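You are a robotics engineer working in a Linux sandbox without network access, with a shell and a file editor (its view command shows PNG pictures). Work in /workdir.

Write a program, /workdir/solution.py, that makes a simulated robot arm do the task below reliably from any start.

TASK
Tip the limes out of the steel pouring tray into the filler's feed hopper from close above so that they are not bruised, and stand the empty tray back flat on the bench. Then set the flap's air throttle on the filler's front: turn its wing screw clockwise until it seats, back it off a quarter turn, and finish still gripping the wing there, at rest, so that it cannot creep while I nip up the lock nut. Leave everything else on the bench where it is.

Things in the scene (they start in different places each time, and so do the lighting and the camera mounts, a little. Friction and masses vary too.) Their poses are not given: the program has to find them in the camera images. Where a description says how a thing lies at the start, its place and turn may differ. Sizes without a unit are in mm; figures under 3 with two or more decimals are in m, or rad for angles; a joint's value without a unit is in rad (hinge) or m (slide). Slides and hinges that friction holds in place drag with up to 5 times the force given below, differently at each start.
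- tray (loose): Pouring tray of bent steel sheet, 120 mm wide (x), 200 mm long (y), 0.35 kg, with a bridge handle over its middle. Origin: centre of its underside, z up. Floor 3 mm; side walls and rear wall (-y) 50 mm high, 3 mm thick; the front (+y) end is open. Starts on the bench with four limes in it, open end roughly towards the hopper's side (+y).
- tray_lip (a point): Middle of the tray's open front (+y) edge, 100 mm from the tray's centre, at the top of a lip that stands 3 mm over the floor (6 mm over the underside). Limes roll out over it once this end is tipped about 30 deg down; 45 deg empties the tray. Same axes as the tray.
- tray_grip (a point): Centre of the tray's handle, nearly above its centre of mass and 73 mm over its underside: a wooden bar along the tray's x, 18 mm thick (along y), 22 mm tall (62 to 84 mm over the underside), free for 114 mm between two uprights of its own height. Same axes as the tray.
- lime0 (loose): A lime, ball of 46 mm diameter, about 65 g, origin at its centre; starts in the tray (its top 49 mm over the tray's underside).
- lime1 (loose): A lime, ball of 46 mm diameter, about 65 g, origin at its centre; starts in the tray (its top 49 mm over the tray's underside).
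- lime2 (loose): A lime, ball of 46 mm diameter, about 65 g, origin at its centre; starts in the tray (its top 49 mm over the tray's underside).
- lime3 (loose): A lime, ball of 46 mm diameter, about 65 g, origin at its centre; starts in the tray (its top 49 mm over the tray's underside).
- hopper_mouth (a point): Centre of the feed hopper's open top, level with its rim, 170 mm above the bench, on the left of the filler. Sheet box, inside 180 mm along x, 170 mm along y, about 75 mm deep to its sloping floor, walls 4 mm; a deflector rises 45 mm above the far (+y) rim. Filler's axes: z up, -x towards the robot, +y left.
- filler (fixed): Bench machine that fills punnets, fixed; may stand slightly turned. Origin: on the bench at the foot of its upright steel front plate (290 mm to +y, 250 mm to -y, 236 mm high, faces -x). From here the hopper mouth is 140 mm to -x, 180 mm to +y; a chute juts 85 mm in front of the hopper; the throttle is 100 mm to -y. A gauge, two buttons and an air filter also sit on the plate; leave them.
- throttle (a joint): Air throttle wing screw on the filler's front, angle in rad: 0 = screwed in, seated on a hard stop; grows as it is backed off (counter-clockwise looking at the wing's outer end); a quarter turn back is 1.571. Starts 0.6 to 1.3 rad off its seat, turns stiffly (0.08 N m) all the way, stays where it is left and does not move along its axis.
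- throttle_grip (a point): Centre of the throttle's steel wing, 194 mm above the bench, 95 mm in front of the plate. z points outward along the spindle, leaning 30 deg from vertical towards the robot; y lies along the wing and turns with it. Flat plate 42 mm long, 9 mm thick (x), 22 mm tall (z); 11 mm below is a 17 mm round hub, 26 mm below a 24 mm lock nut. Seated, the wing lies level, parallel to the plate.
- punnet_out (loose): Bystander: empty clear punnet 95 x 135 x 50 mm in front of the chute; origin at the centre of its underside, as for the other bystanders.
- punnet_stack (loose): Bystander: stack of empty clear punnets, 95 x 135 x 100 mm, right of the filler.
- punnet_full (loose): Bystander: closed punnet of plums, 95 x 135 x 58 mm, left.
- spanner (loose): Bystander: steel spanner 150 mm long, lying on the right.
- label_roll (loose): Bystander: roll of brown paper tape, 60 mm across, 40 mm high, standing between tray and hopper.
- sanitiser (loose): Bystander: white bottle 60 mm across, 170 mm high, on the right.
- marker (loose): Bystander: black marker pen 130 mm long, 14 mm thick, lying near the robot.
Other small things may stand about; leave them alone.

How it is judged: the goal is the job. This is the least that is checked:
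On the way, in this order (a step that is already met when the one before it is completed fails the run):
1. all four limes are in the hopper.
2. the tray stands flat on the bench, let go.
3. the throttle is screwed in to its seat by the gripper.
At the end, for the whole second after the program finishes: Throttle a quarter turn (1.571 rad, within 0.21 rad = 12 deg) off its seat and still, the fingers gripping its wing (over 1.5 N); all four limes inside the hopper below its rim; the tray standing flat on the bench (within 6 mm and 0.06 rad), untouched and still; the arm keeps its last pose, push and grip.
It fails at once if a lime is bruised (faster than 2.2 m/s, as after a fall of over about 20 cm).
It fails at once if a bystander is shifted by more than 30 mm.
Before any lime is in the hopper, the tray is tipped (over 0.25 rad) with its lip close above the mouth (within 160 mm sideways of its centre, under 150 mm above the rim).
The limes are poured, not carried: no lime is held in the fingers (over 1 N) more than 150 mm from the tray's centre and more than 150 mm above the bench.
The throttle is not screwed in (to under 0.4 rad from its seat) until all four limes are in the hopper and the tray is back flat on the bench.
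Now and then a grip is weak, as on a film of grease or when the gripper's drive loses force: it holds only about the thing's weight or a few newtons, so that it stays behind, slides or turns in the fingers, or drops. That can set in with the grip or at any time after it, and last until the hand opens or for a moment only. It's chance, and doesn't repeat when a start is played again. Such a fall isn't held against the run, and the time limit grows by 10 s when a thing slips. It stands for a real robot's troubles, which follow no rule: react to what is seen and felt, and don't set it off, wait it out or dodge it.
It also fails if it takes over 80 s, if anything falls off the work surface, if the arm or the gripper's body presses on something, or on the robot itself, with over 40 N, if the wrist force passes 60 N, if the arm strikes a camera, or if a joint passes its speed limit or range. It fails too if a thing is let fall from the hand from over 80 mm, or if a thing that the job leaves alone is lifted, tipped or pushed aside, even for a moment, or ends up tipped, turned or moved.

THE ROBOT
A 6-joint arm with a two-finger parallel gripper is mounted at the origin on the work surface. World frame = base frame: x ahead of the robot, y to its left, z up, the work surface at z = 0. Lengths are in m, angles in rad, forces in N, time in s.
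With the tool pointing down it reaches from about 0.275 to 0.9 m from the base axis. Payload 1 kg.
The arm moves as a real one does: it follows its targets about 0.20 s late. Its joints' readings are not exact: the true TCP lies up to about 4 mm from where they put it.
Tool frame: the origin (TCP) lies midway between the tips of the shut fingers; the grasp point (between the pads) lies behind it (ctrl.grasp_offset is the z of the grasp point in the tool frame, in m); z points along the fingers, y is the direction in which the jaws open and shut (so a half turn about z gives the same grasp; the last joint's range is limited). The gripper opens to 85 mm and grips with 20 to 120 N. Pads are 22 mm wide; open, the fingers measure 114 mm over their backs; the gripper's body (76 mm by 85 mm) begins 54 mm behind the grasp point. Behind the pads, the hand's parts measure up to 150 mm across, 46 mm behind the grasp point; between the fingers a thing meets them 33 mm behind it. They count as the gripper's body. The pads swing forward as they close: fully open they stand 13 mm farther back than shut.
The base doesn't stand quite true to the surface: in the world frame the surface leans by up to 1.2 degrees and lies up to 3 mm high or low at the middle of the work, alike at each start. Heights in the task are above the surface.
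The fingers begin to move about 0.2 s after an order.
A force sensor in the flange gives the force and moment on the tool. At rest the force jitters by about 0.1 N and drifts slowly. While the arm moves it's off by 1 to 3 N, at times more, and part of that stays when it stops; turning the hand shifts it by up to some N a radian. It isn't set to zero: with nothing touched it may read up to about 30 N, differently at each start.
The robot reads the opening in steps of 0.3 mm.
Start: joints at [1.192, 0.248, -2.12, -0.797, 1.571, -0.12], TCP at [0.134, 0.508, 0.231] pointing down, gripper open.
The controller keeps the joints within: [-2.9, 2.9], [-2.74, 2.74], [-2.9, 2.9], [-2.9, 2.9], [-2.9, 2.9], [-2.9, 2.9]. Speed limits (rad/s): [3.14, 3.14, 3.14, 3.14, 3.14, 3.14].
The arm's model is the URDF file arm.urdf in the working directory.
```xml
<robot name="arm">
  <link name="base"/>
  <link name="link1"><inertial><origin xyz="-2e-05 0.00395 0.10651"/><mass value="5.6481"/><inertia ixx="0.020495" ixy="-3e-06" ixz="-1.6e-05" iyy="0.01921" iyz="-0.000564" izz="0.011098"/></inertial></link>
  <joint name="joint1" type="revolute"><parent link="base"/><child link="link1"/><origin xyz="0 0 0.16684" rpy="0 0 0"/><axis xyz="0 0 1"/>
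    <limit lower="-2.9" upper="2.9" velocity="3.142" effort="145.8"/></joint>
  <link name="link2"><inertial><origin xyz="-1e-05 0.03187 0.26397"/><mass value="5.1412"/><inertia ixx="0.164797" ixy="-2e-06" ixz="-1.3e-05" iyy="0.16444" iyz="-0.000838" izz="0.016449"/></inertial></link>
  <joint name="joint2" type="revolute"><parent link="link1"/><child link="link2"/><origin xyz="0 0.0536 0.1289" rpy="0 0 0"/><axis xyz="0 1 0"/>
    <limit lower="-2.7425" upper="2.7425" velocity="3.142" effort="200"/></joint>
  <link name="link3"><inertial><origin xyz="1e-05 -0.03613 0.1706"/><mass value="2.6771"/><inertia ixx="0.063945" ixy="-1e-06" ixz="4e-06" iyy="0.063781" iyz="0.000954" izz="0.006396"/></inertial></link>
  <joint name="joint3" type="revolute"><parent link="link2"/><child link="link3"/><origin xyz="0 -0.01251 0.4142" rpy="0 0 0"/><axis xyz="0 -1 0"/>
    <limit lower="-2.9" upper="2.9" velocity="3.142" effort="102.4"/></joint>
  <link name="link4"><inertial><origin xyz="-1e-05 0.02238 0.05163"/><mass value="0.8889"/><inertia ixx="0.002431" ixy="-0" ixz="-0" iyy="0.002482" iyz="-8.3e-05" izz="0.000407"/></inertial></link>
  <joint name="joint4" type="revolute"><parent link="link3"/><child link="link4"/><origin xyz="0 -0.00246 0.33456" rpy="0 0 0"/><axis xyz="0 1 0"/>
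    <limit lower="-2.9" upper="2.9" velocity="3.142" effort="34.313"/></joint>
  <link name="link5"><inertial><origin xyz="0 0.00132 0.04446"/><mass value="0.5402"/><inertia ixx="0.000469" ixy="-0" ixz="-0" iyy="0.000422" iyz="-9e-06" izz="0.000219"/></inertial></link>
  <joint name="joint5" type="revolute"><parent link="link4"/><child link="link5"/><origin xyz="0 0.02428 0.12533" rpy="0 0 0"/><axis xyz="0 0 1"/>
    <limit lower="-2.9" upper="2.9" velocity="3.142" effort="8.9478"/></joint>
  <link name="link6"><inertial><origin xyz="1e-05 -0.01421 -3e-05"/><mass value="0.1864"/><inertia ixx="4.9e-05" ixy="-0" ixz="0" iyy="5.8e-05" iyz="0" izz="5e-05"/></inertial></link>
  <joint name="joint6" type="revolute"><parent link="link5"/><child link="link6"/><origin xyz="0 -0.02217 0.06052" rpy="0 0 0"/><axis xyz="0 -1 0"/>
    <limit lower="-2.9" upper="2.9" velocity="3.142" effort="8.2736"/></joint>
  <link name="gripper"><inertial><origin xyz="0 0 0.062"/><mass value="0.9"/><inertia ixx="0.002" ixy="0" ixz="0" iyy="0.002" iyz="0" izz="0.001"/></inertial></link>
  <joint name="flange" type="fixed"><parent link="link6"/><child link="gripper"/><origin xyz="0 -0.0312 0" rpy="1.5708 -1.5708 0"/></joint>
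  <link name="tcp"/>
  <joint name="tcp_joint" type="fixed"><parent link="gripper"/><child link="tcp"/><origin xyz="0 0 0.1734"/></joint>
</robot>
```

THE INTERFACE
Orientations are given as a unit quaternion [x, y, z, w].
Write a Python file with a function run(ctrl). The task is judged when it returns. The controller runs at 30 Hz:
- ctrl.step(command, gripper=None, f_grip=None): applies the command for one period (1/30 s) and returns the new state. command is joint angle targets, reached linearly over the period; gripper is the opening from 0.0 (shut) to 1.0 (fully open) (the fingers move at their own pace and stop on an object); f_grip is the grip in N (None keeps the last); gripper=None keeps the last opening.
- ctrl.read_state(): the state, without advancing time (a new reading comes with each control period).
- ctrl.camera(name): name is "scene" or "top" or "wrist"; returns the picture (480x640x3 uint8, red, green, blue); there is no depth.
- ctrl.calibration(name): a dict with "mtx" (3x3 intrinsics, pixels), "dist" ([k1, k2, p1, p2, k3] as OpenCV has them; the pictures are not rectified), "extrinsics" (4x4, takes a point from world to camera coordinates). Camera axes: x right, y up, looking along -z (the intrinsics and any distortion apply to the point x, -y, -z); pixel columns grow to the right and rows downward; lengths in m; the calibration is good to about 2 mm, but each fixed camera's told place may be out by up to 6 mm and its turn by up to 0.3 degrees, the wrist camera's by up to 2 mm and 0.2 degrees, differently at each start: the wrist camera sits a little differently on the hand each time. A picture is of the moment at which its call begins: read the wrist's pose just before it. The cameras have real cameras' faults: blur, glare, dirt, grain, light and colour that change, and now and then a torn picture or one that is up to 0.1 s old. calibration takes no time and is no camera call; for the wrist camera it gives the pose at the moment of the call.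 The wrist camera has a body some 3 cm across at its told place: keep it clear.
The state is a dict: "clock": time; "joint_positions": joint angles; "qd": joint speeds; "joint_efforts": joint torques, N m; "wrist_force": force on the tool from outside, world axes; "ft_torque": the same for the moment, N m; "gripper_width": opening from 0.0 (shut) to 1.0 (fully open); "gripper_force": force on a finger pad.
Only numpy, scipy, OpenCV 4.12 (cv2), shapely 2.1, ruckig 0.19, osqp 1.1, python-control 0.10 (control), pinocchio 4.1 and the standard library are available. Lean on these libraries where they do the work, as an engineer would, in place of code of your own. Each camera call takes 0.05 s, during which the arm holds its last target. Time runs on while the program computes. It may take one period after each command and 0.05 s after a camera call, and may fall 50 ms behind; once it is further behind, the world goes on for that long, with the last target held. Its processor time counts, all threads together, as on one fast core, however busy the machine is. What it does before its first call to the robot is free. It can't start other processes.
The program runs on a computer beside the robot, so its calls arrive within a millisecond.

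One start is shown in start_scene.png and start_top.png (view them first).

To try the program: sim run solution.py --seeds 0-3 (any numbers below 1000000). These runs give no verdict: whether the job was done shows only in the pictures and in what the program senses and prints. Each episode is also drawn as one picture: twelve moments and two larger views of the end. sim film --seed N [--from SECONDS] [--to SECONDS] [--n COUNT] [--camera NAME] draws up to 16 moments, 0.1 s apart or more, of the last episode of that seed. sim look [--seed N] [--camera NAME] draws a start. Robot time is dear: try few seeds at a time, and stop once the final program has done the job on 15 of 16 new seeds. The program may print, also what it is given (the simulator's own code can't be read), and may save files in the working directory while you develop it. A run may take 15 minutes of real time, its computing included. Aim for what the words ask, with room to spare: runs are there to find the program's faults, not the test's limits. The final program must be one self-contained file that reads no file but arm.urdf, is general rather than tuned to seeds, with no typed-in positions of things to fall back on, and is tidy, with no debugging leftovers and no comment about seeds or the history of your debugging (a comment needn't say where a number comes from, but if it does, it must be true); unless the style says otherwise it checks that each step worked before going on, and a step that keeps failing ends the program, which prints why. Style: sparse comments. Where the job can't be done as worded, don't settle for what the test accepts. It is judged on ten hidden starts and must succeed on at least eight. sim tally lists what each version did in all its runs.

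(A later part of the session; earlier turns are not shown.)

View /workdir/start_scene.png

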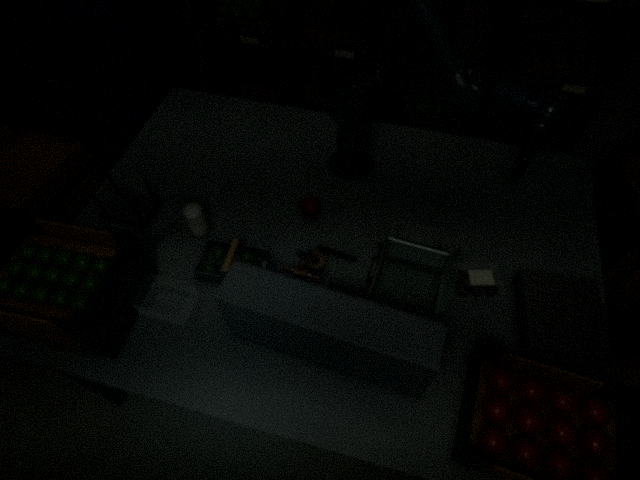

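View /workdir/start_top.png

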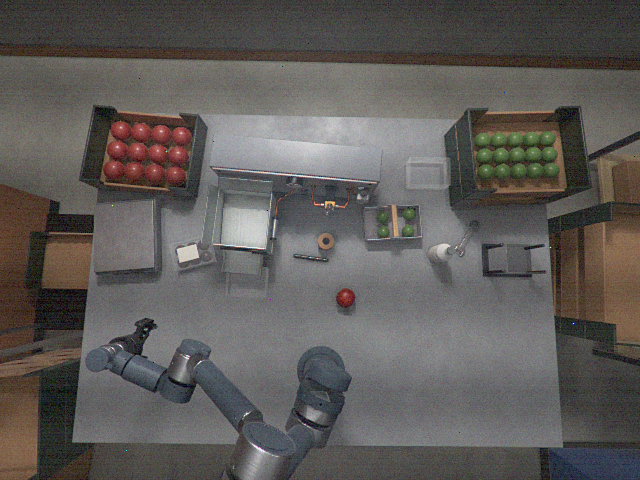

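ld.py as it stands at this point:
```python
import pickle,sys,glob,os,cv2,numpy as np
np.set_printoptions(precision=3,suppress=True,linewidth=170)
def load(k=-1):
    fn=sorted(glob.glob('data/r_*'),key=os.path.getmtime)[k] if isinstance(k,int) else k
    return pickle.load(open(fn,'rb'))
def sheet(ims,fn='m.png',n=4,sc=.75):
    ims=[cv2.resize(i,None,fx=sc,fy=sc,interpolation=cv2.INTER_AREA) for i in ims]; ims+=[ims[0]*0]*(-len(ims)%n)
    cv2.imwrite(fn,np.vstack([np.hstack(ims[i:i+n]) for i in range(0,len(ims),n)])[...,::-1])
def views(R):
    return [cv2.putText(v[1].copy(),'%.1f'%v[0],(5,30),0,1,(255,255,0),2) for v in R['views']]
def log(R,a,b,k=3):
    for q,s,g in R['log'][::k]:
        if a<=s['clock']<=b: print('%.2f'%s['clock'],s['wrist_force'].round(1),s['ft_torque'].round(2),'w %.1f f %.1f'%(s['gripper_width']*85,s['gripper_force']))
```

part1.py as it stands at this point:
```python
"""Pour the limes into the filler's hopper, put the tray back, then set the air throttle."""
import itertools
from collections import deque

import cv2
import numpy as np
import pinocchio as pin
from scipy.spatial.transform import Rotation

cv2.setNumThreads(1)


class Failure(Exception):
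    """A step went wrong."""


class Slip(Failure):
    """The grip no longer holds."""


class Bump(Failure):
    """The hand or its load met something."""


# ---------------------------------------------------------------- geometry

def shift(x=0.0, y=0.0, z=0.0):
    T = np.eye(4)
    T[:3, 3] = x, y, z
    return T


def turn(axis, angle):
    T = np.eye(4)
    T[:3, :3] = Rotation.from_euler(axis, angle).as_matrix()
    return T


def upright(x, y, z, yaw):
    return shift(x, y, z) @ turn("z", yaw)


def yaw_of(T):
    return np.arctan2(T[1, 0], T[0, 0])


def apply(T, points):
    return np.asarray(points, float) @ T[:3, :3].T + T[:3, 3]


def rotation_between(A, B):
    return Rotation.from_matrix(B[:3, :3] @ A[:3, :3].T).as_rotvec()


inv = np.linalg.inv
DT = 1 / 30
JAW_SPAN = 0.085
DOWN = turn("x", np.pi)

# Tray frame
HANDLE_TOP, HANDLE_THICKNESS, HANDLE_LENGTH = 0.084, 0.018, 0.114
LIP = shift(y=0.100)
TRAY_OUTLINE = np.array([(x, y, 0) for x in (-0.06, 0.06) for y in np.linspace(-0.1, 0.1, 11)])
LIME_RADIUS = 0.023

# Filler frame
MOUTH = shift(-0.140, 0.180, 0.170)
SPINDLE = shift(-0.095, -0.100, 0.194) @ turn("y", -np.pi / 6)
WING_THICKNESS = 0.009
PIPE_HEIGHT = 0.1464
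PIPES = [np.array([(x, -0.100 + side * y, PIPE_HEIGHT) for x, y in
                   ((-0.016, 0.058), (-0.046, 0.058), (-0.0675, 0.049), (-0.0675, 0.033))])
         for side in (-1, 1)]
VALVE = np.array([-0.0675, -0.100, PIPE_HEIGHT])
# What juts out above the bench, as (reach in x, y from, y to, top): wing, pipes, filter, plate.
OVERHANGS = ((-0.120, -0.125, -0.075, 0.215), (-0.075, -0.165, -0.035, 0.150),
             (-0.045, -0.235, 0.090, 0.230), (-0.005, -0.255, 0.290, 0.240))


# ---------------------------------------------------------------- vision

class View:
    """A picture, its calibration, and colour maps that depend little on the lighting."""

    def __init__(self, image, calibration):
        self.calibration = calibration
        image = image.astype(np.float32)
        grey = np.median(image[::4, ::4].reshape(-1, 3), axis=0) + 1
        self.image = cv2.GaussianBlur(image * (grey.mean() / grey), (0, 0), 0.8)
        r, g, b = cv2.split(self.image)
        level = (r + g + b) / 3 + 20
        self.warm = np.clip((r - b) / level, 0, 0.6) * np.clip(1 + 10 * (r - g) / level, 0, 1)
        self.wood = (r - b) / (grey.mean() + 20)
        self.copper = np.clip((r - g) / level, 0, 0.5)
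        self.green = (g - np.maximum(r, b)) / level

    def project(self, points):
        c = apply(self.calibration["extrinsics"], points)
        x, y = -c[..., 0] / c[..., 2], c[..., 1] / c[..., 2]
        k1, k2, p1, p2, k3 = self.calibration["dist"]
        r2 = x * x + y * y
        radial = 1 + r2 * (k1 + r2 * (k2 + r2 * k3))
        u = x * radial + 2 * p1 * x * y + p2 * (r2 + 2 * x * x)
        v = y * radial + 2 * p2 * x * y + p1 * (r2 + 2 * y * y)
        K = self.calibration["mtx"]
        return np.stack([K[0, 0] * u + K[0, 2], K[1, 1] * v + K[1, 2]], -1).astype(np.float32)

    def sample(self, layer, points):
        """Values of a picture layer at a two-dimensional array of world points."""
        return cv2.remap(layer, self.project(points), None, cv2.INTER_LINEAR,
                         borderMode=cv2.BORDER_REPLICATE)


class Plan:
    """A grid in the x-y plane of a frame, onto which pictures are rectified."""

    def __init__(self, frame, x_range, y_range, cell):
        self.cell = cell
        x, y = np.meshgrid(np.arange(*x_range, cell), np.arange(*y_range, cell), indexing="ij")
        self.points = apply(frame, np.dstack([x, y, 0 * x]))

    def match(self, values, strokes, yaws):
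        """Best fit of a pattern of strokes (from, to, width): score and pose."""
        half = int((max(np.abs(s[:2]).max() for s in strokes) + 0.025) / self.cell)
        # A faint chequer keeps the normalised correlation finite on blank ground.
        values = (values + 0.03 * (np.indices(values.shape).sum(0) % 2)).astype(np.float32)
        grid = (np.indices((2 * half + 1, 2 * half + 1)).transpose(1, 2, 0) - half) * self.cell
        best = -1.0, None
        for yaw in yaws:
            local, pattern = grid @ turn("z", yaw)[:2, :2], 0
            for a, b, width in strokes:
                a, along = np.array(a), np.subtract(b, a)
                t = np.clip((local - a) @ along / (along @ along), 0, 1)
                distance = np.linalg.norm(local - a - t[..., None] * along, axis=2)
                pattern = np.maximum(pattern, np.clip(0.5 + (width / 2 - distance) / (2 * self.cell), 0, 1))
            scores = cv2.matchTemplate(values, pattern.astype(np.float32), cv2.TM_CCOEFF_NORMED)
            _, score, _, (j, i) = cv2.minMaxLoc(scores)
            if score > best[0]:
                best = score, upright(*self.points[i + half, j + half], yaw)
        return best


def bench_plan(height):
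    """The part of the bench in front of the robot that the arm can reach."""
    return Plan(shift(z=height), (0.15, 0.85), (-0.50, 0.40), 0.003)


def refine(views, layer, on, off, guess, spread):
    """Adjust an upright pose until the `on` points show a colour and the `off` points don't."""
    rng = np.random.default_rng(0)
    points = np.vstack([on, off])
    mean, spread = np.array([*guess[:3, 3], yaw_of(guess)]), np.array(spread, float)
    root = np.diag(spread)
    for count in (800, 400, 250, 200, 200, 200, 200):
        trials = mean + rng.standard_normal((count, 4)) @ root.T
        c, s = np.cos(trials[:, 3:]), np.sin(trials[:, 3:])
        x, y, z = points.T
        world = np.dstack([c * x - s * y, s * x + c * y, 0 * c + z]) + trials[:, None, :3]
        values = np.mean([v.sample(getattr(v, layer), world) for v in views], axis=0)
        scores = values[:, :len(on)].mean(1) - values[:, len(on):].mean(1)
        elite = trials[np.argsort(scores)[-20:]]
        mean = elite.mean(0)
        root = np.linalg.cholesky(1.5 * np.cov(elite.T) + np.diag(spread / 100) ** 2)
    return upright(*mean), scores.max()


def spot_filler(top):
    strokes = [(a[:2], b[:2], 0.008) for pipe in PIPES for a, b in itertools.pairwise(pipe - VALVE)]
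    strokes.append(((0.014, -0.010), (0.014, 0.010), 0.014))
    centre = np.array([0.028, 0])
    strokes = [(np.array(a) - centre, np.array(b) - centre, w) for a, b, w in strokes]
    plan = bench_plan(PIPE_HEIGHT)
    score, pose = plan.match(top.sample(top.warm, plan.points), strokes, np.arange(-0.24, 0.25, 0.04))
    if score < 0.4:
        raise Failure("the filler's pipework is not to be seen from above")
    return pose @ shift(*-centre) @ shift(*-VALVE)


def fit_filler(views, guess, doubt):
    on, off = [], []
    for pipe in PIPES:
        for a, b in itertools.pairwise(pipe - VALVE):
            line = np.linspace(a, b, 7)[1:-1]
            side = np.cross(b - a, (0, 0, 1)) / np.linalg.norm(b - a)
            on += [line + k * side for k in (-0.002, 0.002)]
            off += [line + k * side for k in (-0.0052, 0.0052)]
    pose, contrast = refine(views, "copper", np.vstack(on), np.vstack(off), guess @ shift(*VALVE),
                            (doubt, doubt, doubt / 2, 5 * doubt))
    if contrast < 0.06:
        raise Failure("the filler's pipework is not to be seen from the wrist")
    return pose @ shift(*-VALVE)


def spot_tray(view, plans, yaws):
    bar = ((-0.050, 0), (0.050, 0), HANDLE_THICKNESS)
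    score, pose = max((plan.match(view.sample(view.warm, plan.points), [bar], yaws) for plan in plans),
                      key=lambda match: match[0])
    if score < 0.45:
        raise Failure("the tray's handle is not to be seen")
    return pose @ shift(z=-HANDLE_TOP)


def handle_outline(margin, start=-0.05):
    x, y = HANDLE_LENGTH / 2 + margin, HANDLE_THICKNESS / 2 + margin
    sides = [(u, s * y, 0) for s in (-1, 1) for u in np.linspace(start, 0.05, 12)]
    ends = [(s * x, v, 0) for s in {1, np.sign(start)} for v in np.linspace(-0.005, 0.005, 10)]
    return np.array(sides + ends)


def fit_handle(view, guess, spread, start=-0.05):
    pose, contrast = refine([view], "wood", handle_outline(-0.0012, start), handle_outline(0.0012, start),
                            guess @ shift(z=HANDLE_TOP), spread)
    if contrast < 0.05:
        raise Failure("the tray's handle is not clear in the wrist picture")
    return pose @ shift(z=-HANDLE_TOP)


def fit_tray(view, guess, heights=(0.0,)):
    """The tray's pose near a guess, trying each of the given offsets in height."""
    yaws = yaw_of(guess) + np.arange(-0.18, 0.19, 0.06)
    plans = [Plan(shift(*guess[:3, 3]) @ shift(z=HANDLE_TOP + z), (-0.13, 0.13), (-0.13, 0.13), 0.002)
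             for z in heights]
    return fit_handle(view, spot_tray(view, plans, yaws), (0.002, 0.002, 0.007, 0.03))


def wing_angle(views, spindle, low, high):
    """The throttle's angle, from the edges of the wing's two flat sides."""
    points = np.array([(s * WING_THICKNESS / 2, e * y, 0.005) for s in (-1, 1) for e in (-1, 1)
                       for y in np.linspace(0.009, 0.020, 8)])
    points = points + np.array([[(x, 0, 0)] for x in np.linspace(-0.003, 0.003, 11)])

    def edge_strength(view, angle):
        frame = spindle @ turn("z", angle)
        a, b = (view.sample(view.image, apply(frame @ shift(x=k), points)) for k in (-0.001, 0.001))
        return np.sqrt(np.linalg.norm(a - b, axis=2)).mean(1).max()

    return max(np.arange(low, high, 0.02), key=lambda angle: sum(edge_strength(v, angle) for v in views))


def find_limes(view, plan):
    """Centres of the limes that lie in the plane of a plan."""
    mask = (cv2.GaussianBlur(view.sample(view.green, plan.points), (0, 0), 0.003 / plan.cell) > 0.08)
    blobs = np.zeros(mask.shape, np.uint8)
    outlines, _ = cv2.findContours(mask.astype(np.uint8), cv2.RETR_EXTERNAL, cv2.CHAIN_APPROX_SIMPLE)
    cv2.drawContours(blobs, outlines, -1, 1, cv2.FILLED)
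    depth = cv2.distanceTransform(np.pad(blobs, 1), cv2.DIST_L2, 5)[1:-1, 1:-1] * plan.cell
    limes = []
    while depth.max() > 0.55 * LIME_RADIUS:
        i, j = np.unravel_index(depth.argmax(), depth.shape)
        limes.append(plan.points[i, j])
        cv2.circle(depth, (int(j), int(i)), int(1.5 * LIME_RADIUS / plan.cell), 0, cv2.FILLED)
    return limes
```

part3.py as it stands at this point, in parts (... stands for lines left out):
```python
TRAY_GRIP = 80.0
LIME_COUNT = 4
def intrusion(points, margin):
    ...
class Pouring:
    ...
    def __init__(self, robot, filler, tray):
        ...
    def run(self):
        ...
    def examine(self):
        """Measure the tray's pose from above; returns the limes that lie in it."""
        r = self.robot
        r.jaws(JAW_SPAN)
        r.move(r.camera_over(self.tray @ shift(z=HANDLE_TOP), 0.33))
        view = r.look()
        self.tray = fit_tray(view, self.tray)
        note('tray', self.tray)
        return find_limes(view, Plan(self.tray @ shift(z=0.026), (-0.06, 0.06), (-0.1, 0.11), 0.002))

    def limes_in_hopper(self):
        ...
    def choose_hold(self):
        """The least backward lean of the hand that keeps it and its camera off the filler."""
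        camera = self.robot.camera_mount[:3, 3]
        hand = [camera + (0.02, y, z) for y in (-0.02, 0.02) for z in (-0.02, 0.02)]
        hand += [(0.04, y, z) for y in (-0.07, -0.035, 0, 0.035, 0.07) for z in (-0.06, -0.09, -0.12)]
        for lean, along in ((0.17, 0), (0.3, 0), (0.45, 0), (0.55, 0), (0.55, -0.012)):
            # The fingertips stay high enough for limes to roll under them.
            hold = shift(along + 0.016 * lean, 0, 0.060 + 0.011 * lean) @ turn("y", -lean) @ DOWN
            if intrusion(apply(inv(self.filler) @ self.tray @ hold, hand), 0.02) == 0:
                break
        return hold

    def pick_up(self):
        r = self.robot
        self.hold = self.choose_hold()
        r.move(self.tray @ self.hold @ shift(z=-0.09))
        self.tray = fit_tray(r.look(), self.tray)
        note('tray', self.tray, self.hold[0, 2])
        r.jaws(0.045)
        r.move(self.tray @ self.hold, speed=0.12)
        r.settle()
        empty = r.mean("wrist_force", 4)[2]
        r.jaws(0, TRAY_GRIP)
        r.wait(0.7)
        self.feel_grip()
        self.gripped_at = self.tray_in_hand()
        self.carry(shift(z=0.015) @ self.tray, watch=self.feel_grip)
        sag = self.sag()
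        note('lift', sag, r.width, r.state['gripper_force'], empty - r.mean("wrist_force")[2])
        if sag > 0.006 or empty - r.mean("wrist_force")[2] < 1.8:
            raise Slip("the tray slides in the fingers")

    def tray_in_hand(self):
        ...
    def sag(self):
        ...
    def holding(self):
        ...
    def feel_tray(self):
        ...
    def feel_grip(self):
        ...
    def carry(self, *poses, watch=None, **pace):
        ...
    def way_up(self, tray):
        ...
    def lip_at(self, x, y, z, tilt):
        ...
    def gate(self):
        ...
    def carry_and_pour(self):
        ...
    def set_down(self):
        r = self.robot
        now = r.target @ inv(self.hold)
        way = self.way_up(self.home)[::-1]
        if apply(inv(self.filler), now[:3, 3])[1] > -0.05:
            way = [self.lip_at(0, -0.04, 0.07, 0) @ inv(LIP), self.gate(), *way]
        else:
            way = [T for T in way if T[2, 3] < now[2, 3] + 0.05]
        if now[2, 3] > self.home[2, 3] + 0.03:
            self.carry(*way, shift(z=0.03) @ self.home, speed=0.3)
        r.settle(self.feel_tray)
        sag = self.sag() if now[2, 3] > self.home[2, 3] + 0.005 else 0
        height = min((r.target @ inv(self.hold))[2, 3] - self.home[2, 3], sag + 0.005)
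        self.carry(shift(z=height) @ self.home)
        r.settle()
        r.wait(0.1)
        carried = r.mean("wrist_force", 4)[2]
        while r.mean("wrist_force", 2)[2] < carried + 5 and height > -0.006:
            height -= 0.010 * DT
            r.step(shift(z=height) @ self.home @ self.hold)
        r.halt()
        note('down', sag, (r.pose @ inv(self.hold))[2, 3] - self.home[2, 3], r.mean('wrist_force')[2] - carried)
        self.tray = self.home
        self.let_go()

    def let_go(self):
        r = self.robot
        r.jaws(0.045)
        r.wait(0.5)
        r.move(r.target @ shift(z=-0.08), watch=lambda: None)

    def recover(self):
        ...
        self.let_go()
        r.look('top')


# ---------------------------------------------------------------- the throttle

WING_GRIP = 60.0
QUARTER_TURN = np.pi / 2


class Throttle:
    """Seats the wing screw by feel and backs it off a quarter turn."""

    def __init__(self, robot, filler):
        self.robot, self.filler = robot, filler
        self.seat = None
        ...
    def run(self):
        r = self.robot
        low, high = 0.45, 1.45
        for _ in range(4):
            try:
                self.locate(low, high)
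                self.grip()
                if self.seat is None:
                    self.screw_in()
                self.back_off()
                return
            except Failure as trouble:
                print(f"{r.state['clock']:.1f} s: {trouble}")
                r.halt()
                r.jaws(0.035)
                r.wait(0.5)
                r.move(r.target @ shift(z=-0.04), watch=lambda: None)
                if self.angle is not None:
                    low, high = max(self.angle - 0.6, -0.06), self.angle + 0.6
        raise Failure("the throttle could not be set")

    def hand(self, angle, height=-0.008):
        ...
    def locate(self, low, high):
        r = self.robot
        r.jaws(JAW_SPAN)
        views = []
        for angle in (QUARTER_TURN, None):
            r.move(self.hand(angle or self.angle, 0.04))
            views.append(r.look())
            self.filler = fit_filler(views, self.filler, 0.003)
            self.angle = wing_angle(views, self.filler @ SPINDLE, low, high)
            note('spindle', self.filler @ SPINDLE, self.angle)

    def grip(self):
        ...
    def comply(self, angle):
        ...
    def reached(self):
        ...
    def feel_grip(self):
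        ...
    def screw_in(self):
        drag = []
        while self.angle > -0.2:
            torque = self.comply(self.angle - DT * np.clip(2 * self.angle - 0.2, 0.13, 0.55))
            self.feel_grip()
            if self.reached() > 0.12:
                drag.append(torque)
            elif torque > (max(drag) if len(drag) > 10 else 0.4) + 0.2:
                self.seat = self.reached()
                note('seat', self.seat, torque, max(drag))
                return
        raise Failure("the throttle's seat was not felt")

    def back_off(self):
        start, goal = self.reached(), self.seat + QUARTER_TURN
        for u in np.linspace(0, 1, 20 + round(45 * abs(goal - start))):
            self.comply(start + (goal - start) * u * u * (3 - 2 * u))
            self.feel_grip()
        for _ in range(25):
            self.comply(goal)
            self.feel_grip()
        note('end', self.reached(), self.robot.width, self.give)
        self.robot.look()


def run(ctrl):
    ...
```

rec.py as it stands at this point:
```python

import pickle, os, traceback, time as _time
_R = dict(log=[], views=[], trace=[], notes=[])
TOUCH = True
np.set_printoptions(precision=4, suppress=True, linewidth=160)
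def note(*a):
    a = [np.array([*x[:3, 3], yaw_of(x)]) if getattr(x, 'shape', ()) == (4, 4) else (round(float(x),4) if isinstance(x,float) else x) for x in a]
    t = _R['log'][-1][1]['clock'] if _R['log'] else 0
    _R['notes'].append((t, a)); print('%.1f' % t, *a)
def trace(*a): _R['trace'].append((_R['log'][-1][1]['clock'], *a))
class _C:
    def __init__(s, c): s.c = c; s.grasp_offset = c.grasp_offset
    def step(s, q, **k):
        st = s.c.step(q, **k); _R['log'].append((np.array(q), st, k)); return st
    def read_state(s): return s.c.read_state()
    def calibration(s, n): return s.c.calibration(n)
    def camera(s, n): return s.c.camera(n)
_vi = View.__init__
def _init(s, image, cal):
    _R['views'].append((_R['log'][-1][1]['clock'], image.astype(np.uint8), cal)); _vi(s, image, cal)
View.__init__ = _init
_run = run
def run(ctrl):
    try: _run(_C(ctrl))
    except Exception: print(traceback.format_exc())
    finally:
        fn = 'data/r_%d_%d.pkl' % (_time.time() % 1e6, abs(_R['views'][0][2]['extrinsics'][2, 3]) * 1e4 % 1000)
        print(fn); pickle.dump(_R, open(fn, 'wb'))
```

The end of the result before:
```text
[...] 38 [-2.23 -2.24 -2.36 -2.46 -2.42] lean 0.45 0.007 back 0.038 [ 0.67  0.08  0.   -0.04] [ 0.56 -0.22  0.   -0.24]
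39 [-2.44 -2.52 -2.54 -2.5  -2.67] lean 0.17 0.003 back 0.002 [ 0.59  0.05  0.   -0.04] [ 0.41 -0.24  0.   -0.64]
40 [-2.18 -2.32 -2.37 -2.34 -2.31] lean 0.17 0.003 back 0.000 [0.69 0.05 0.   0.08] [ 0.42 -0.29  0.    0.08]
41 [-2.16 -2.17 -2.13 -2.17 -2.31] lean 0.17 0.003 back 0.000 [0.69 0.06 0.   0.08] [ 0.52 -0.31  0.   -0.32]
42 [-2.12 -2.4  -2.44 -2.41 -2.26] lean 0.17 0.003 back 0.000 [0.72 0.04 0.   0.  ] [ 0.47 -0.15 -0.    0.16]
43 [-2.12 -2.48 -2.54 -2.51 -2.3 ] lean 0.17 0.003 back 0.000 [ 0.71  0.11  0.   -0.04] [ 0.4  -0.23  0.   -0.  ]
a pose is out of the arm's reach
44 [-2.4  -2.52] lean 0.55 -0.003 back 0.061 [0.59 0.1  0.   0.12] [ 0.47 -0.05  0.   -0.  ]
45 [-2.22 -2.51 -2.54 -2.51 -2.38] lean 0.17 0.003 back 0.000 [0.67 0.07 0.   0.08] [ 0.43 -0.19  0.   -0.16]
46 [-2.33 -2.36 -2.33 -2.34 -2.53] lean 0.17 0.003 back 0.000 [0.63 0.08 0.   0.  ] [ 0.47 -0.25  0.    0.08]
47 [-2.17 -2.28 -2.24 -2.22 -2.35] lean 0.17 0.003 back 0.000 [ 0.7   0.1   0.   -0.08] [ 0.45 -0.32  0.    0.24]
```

```bash
cd /workdir; python3 - <<'E'
s=open('part1.py').read()
s=s.replace("HANDLE_TOP, HANDLE_THICKNESS, HANDLE_LENGTH = 0.084, 0.018, 0.114","HANDLE_TOP, HANDLE_THICKNESS = 0.084, 0.018\nHANDLE_LENGTH = 0.113  # as it shows between the uprights")
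open('part1.py','w').write(s)
s=open('part2.py').read()
s=s.replace("< 2.85","< 2.88")
open('part2.py','w').write(s)
s=open('part3.py').read()
s=s.replace("HANDLE_TOP), 0.33","HANDLE_TOP), 0.29").replace("0.060 + 0.011","0.059 + 0.011")
a=s.index('        r.move(self.tray @ self.hold @ shift(z=-0.09))'); b=s.index('        r.settle()\n        empty')
s=s[:a]+'''        note('lean', self.hold[0, 2])
        r.jaws(0.045)
        grasp = self.tray @ self.hold
        r.move(shift(z=0.09) @ grasp, grasp, speed=0.12, overlap=0.2)
'''+s[b:]
s=s.replace("self.hand(angle or self.angle, 0.04)","self.hand(angle or self.angle, 0.02)")
s=s.replace("r.move(r.target @ shift(z=-0.08), watch=lambda: None)","r.move(shift(z=0.09) @ r.target, watch=lambda: None)")
s=s.replace("r.move(r.target @ shift(z=-0.04), watch","r.move(r.target @ shift(z=-0.028), watch")
s=s.replace("sag + 0.005","sag + 0.006")
s=s.replace("self.seat = self.reached()\n","self.seat = self.reached() + WIND_UP\n")
s=s.replace("QUARTER_TURN = np.pi / 2\n","QUARTER_TURN = np.pi / 2\nWIND_UP = 0.012  # how far the pads flex before the wing follows\n")
s=s.replace("self.comply(start + (goal - start) * u * u * (3 - 2 * u))","self.comply(start + (goal + WIND_UP - start) * u * u * (3 - 2 * u))")
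s=s.replace('''        for _ in range(25):
            self.comply(goal)
''','''        for angle in [goal + WIND_UP] * 10 + [goal] * 25:
            self.comply(angle)
''')
open('part3.py','w').write(s)
s=open('rec.py').read()
s=s.replace("print(fn); pickle","print(fn, 'q3', min(l[0][2] for l in _R['log'])); pickle")
open('rec.py','w').write(s)
E
cat part1.py part2.py part3.py rec.py > dev.py; sim run dev.py --seeds 1; sim run dev.py --seeds 16;  sim run dev.py --seeds 44; sim run dev.py --seeds 11
```

```text
seed 1: ran (41.93 s)
  peaks (forces smoothed over 0.04 s; joint_speed as a share of its limit): {'wrist_N': 18.4, 'joint_speed': 0.61}
  printed:
    3.0 filler [0.5922 0.0842 0.001  0.1089]
    4.4 tray [ 0.5186 -0.1339 -0.0031  0.1511]
    4.4 lean 0.5227
    8.4 lift 0.003 0.0163 78.2707 14.0564
    11.3 over
    14.4 poured
    21.1 down 0.0114 0.0143 5.5778
    23.6 tray [ 0.5047 -0.1349 -0.0025  0.1504]
    23.6 left []
    25.6 in hopper 4
    27.8 spindle [ 0.5095 -0.0259  0.1909  0.1104] 0.93
    29.2 spindle [ 0.5096 -0.0258  0.1912  0.107 ] 0.93
    35.2 seat -0.0115 0.3927 0.1853
    39.4 end 1.5605 0.0076 [ 0.0008 -0.001   0.0027]
    Done: limes poured, tray back, throttle held a quarter turn off its seat.
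    data/r_226137_854.pkl q3 -2.7359143894521787
seed 1 drawn, picture: /workdir/pics/film_7_1.png
1 run
seed 16: ran (40.53 s, 0.09 s of it while the program computed)
  peaks (forces smoothed over 0.04 s; joint_speed as a share of its limit): {'wrist_N': 15.53, 'joint_speed': 0.61}
  printed:
    3.0 filler [ 0.5573  0.1211  0.0031 -0.0301]
    4.8 tray [ 0.4549 -0.2809 -0.0034  0.02  ]
    4.8 lean 0.1692
    8.5 lift 0.0004 0.0163 78.3139 6.667
    11.2 over
    14.3 poured
    19.7 down 0.001 0.0014 5.5543
    21.9 tray [ 0.4552 -0.2815 -0.0036  0.0199]
    21.9 left []
    24.2 in hopper 4
    26.2 spindle [ 0.4596  0.0242  0.1933 -0.0292] 1.01
    27.6 spindle [ 0.4597  0.0244  0.1935 -0.033 ] 1.01
    33.8 seat -0.0136 0.4789 0.2395
    38.0 end 1.5581 0.0073 [ 0.0001 -0.0016  0.001 ]
    Done: limes poured, tray back, throttle held a quarter turn off its seat.
    data/r_226192_848.pkl q3 -2.730995030665625
seed 16 drawn, picture: /workdir/pics/film_8_16.png
1 run
seed 44: ran (49.49 s, 0.06 s of it while the program computed)
  peaks (forces smoothed over 0.04 s; joint_speed as a share of its limit): {'wrist_N': 11.63, 'joint_speed': 0.6}
  printed:
    3.0 filler [ 0.6004  0.0918 -0.0001  0.1054]
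    4.4 tray [ 0.4718 -0.0579 -0.0006  0.007 ]
    4.4 lean 0.5227
    8.1 lift 0.0014 0.0163 78.3407 6.6559
    8.8 s: a pose is out of the arm's reach
    9.3 s: a pose is out of the arm's reach
    12.6 tray [ 0.4415 -0.0591  0.0004 -0.0086]
    12.6 left [array([ 0.4728, -0.1334,  0.0264]), array([0.43  , 0.001 , 0.0264]), array([ 0.4732, -0.0914,  0.0264]), array([ 0.4052, -0.0888,  0.0264])]
    12.6 lean 0.5227
    16.4 lift 0.0002 0.0163 78.373 7.0185
    19.1 over
    22.2 poured
    28.3 down 0.006 0.001 5.7441
    31.0 tray [ 0.4718 -0.0565 -0.0008  0.0059]
    31.0 left []
    32.9 in hopper 4
    34.9 spindle [ 0.5168 -0.0173  0.1913  0.1015] 1.25
    36.2 spindle [ 0.5168 -0.0173  0.1915  0.1007] 1.25
    42.7 seat -0.0021 0.6849 0.4325
    46.9 end 1.5746 0.0076 [-0.002  -0.0011  0.0012]
    Done: limes poured, tray back, throttle held a quarter turn off its seat.
    data/r_226255_819.pkl q3 -2.8351955055398013
seed 44 drawn, picture: /workdir/pics/film_9_44.png
1 run
seed 11: ran (41.63 s)
  peaks (forces smoothed over 0.04 s; joint_speed as a share of its limit): {'wrist_N': 14.24, 'joint_speed': 0.61}
  printed:
    3.0 filler [ 0.5656  0.1369  0.0001 -0.1298]
    4.9 tray [ 0.3788 -0.2672 -0.0034 -0.6553]
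    4.9 lean 0.1692
    8.7 lift 0.0004 0.0166 78.2536 5.9851
    11.4 over
    14.5 poured
    20.9 down 0.0083 0.0004 7.0941
    23.1 tray [ 0.379  -0.2696 -0.0036 -0.6548]
    23.1 left []
    25.5 in hopper 4
    27.6 spindle [ 0.4596  0.0506  0.1905 -0.1322] 0.85
    29.1 spindle [ 0.4592  0.0506  0.1911 -0.1278] 0.83
    34.9 seat -0.0079 0.6101 0.3319
    39.1 end 1.5634 0.0076 [0.001  0.0007 0.0022]
    Done: limes poured, tray back, throttle held a quarter turn off its seat.
    data/r_226310_973.pkl q3 -2.7153176168555313
seed 11 drawn, picture: /workdir/pics/film_10_11.png
1 run
```

```bash
cd /workdir; python3 -c "
from ld import *
R=load(-4); a=views(R); log(R,7.6,9.3,2); log(R,17.5,21.5,3)
R=load(-2)
for q,s,g in R['log'][::3]:
    if q[2]<-2.76: print('%.1f'%s['clock'],q[2].round(3),s['joint_positions'][2].round(3),s['joint_efforts'].round(1))
b=views(load(-1))
sheet([a[i] for i in (1,2,3,4,5,6,7,9)]+[b[i] for i in (1,2,3,5,7,8,9,10)])"
```

View /workdir/m.png

View /workdir/pics/film_9_44.png

```text
7.62 [ -8.1 -11.2 -16.6] [-0.04  1.47 -0.21] w 16.3 f 78.2
7.68 [ -7.5 -11.8 -16.9] [-0.04  1.63 -0.17] w 16.3 f 78.2
7.75 [ -7.5 -11.8 -17.4] [-0.06  1.78 -0.16] w 16.3 f 78.2
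7.82 [ -7.8 -11.6 -17.9] [-0.08  1.9  -0.17] w 16.3 f 78.3
7.88 [ -7.9 -11.7 -18.8] [-0.1   2.02 -0.18] w 16.3 f 78.3
7.95 [ -7.9 -11.9 -19.3] [-0.12  2.13 -0.18] w 16.3 f 78.3
8.02 [ -8.  -12.  -19.4] [-0.15  2.22 -0.2 ] w 16.3 f 78.3
8.08 [ -8.2 -12.2 -19.7] [-0.18  2.31 -0.2 ] w 16.3 f 78.3
8.15 [ -8.3 -12.  -20. ] [-0.2   2.37 -0.21] w 16.3 f 78.3
8.22 [ -8.3 -12.  -20.8] [-0.23  2.43 -0.23] w 16.3 f 78.3
8.28 [ -8.4 -12.2 -20.7] [-0.26  2.45 -0.26] w 16.3 f 78.3
8.35 [ -8.3 -12.5 -21. ] [-0.28  2.49 -0.28] w 16.3 f 78.3
8.42 [ -8.3 -12.3 -21.7] [-0.28  2.63 -0.26] w 16.3 f 78.3
8.58 [ -8.6 -12.2 -23.3] [-0.32  2.87 -0.26] w 16.3 f 78.3
8.65 [ -8.6 -12.3 -24. ] [-0.34  2.96 -0.26] w 16.3 f 78.3
8.72 [ -8.9 -11.5 -27.2] [-0.29  3.36 -0.16] w 16.3 f 78.3
8.78 [ -8.3 -11.9 -26.3] [-0.29  2.93 -0.09] w 16.3 f 78.5
8.85 [ -6.8 -11.8 -24.9] [-0.3   2.76 -0.28] w 16.3 f 78.6
8.92 [ -8.9 -11.8 -24.8] [-0.34  3.31 -0.26] w 16.3 f 78.4
8.98 [-12.3 -11.2 -14.1] [ 0.06  2.   -0.08] w 16.3 f 79.8
9.05 [ -2.6 -10.6 -11.9] [ 0.05  0.43 -0.16] w 16.3 f 79.4
9.12 [ -7.7 -12.7 -16.1] [-0.17  1.42 -0.25] w 16.3 f 79.4
9.18 [ -6.2 -10.9 -15.4] [-0.03  1.2  -0.18] w 16.3 f 79.4
9.25 [ -6.9 -11.2 -14.4] [-0.06  1.21 -0.18] w 16.3 f 79.5
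17.58 [ -6.2 -11.3 -12.3] [ 0.03  0.8  -0.19] w 16.3 f 81.2
17.68 [ -7.9 -11.7 -12.8] [ 0.02  0.86 -0.21] w 16.3 f 81.2
17.78 [ -7.7 -10.7 -11.8] [ 0.01  0.91 -0.19] w 16.3 f 81.2
17.88 [-10.4 -11.9 -10.8] [-0.07  1.27 -0.21] w 16.3 f 81.2
17.98 [-12.5 -12.3 -11. ] [-0.15  1.51 -0.25] w 16.3 f 81.3
18.08 [-13.6 -13.3 -11. ] [-0.27  1.76 -0.34] w 16.3 f 81.5
18.18 [-14.1 -13.4 -10.6] [-0.28  1.8  -0.34] w 16.3 f 81.5
18.28 [-14.  -13.6 -10.4] [-0.28  1.82 -0.34] w 16.3 f 81.5
18.38 [-14.2 -13.1 -10.7] [-0.28  1.81 -0.34] w 16.3 f 81.5
18.48 [-14.1 -13.6 -10.8] [-0.29  1.81 -0.34] w 16.3 f 81.5
18.58 [-14.  -13.6 -10.6] [-0.28  1.81 -0.34] w 16.3 f 81.5
18.68 [-14.  -13.4 -10.7] [-0.28  1.82 -0.34] w 16.3 f 81.5
18.78 [-14.3 -13.6 -10.8] [-0.29  1.82 -0.33] w 16.3 f 81.5
18.88 [-14.  -13.6 -10.9] [-0.29  1.81 -0.33] w 16.3 f 81.5
18.98 [-14.1 -13.7 -11. ] [-0.28  1.82 -0.35] w 16.3 f 81.5
19.08 [-14.1 -13.5 -10.6] [-0.28  1.81 -0.34] w 16.3 f 81.5
19.18 [-14.3 -13.8 -10.8] [-0.29  1.81 -0.35] w 16.3 f 81.5
19.28 [-14.3 -13.5 -10.9] [-0.29  1.82 -0.35] w 16.3 f 81.5
19.38 [-14.2 -13.7 -10.7] [-0.28  1.81 -0.34] w 16.3 f 81.5
19.48 [-13.9 -14.  -11. ] [-0.28  1.81 -0.34] w 16.3 f 81.5
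19.58 [-14.  -13.7 -10.7] [-0.28  1.81 -0.35] w 16.3 f 81.5
19.68 [-14.2 -13.7 -11. ] [-0.28  1.81 -0.34] w 16.3 f 81.5
19.88 [-14.  -13.6 -10.7] [-0.28  1.81 -0.35] w 16.3 f 81.5
19.98 [-10.6 -13.  -11.5] [-0.22  1.25 -0.28] w 16.3 f 81.3
20.08 [ -8.8 -12.2 -11.9] [-0.07  0.94 -0.25] w 16.3 f 81.2
20.18 [ -7.8 -11.6 -12.1] [ 0.07  0.93 -0.17] w 16.3 f 81.2
20.28 [ -8.3 -12.3 -12.2] [-0.04  0.93 -0.23] w 16.3 f 81.2
20.38 [ -7.3 -11.8 -12. ] [-0.02  0.94 -0.21] w 16.3 f 81.2
20.48 [ -7.6 -11.9 -12.5] [ 0.    0.93 -0.2 ] w 16.3 f 81.2
20.58 [ -7.7 -12.5 -11.9] [-0.04  0.94 -0.22] w 16.3 f 81.2
20.68 [ -7.8 -12.8 -11.3] [-0.02  0.93 -0.22] w 16.3 f 81.2
20.78 [ -8.  -12.9 -11.3] [-0.    0.92 -0.22] w 16.3 f 81.2
20.88 [ -8.4 -12.8 -10.9] [ 0.09  0.79 -0.22] w 16.3 f 81.3
20.98 [ -8.2 -12.5  -8.8] [ 0.24  0.62 -0.21] w 16.3 f 81.5
21.08 [ -8.5 -13.   -7.2] [ 0.39  0.41 -0.23] w 16.3 f 81.7
21.18 [ -8.1 -13.5  -5.7] [ 0.53  0.17 -0.26] w 16.3 f 81.9
21.28 [ -7.5 -12.7  -5.8] [ 0.53  0.11 -0.26] w 16.3 f 81.9
21.38 [ -7.9 -13.7  -7.4] [-0.09  0.51 -0.28] w 19.7 f 0.0
21.48 [ -8.3 -12.2  -6.8] [-0.04  0.46 -0.24] w 34.3 f 0.0
8.7 -2.771 -2.663 [ -9.2 -16.6  -9.6  -7.5   0.9  -0.3]
10.2 -2.765 -2.726 [  4.8 -54.7  -8.2  -0.8  -0.2   0.3]
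10.3 -2.768 -2.746 [  4.8 -39.8  -5.8  -0.9  -0.2   0.3]
10.4 -2.767 -2.758 [  4.8 -17.   -4.1  -1.5  -0.2   0.3]
10.5 -2.767 -2.764 [ 4.1 -9.7 -3.3 -1.8 -0.2  0.3]
10.6 -2.767 -2.765 [  4.3 -18.5  -3.1  -1.9  -0.3   0.3]
10.7 -2.767 -2.766 [  4.2 -25.   -3.   -1.9  -0.3   0.3]
10.8 -2.767 -2.767 [  4.2 -27.2  -3.   -1.8  -0.3   0.3]
10.9 -2.767 -2.767 [  4.1 -27.6  -3.   -1.8  -0.3   0.3]
11.2 -2.767 -2.767 [  4.  -27.6  -3.   -1.8  -0.3   0.3]
11.3 -2.761 -2.767 [  4.5 -29.6  -2.7  -1.6  -0.3   0.3]
17.1 -2.791 -2.722 [ -5.9 -36.4  -8.5  -6.7   0.9  -0.3]
17.2 -2.808 -2.76 [ -2.7 -42.7  -7.3  -6.3   1.1  -0.3]
17.3 -2.827 -2.787 [ -3.  -54.7  -8.2  -2.    1.1  -0.3]
17.4 -2.835 -2.809 [ -4.4 -65.1  -7.8  -2.2   1.1  -0.3]
17.5 -2.832 -2.826 [ -4.4 -34.4  -5.2  -2.3   1.   -0.3]
17.6 -2.82 -2.833 [ -4.8 -32.9  -3.4  -2.4   1.1  -0.3]
17.7 -2.802 -2.834 [ -4.6 -31.4   5.5  -2.3   1.   -0.3]
17.8 -2.78 -2.825 [ -4.9 -27.    7.   -2.6   1.2  -0.3]
24.1 -2.775 -2.72 [-1.9  9.6  4.5 -6.6  1.1 -0.3]
24.2 -2.798 -2.747 [-3.4  0.7  4.7 -7.2  0.1 -0.3]
24.3 -2.816 -2.77 [ 2.2  1.1  2.5 -7.   0.  -0.3]
24.4 -2.826 -2.79 [ 5.4 -2.6  0.8 -7.   0.1  0. ]
24.5 -2.828 -2.805 [ 5.1 -8.5 -0.9 -6.8  0.   0.3]
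24.6 -2.816 -2.812 [ 5.2 -7.9 -2.6 -7.1 -0.   0.3]
24.7 -2.795 -2.812 [  5.1 -11.3   1.9  -6.   -0.1   0.3]
24.8 -2.763 -2.801 [  6.4 -35.9   0.3  -5.9  -0.    0.3]
```

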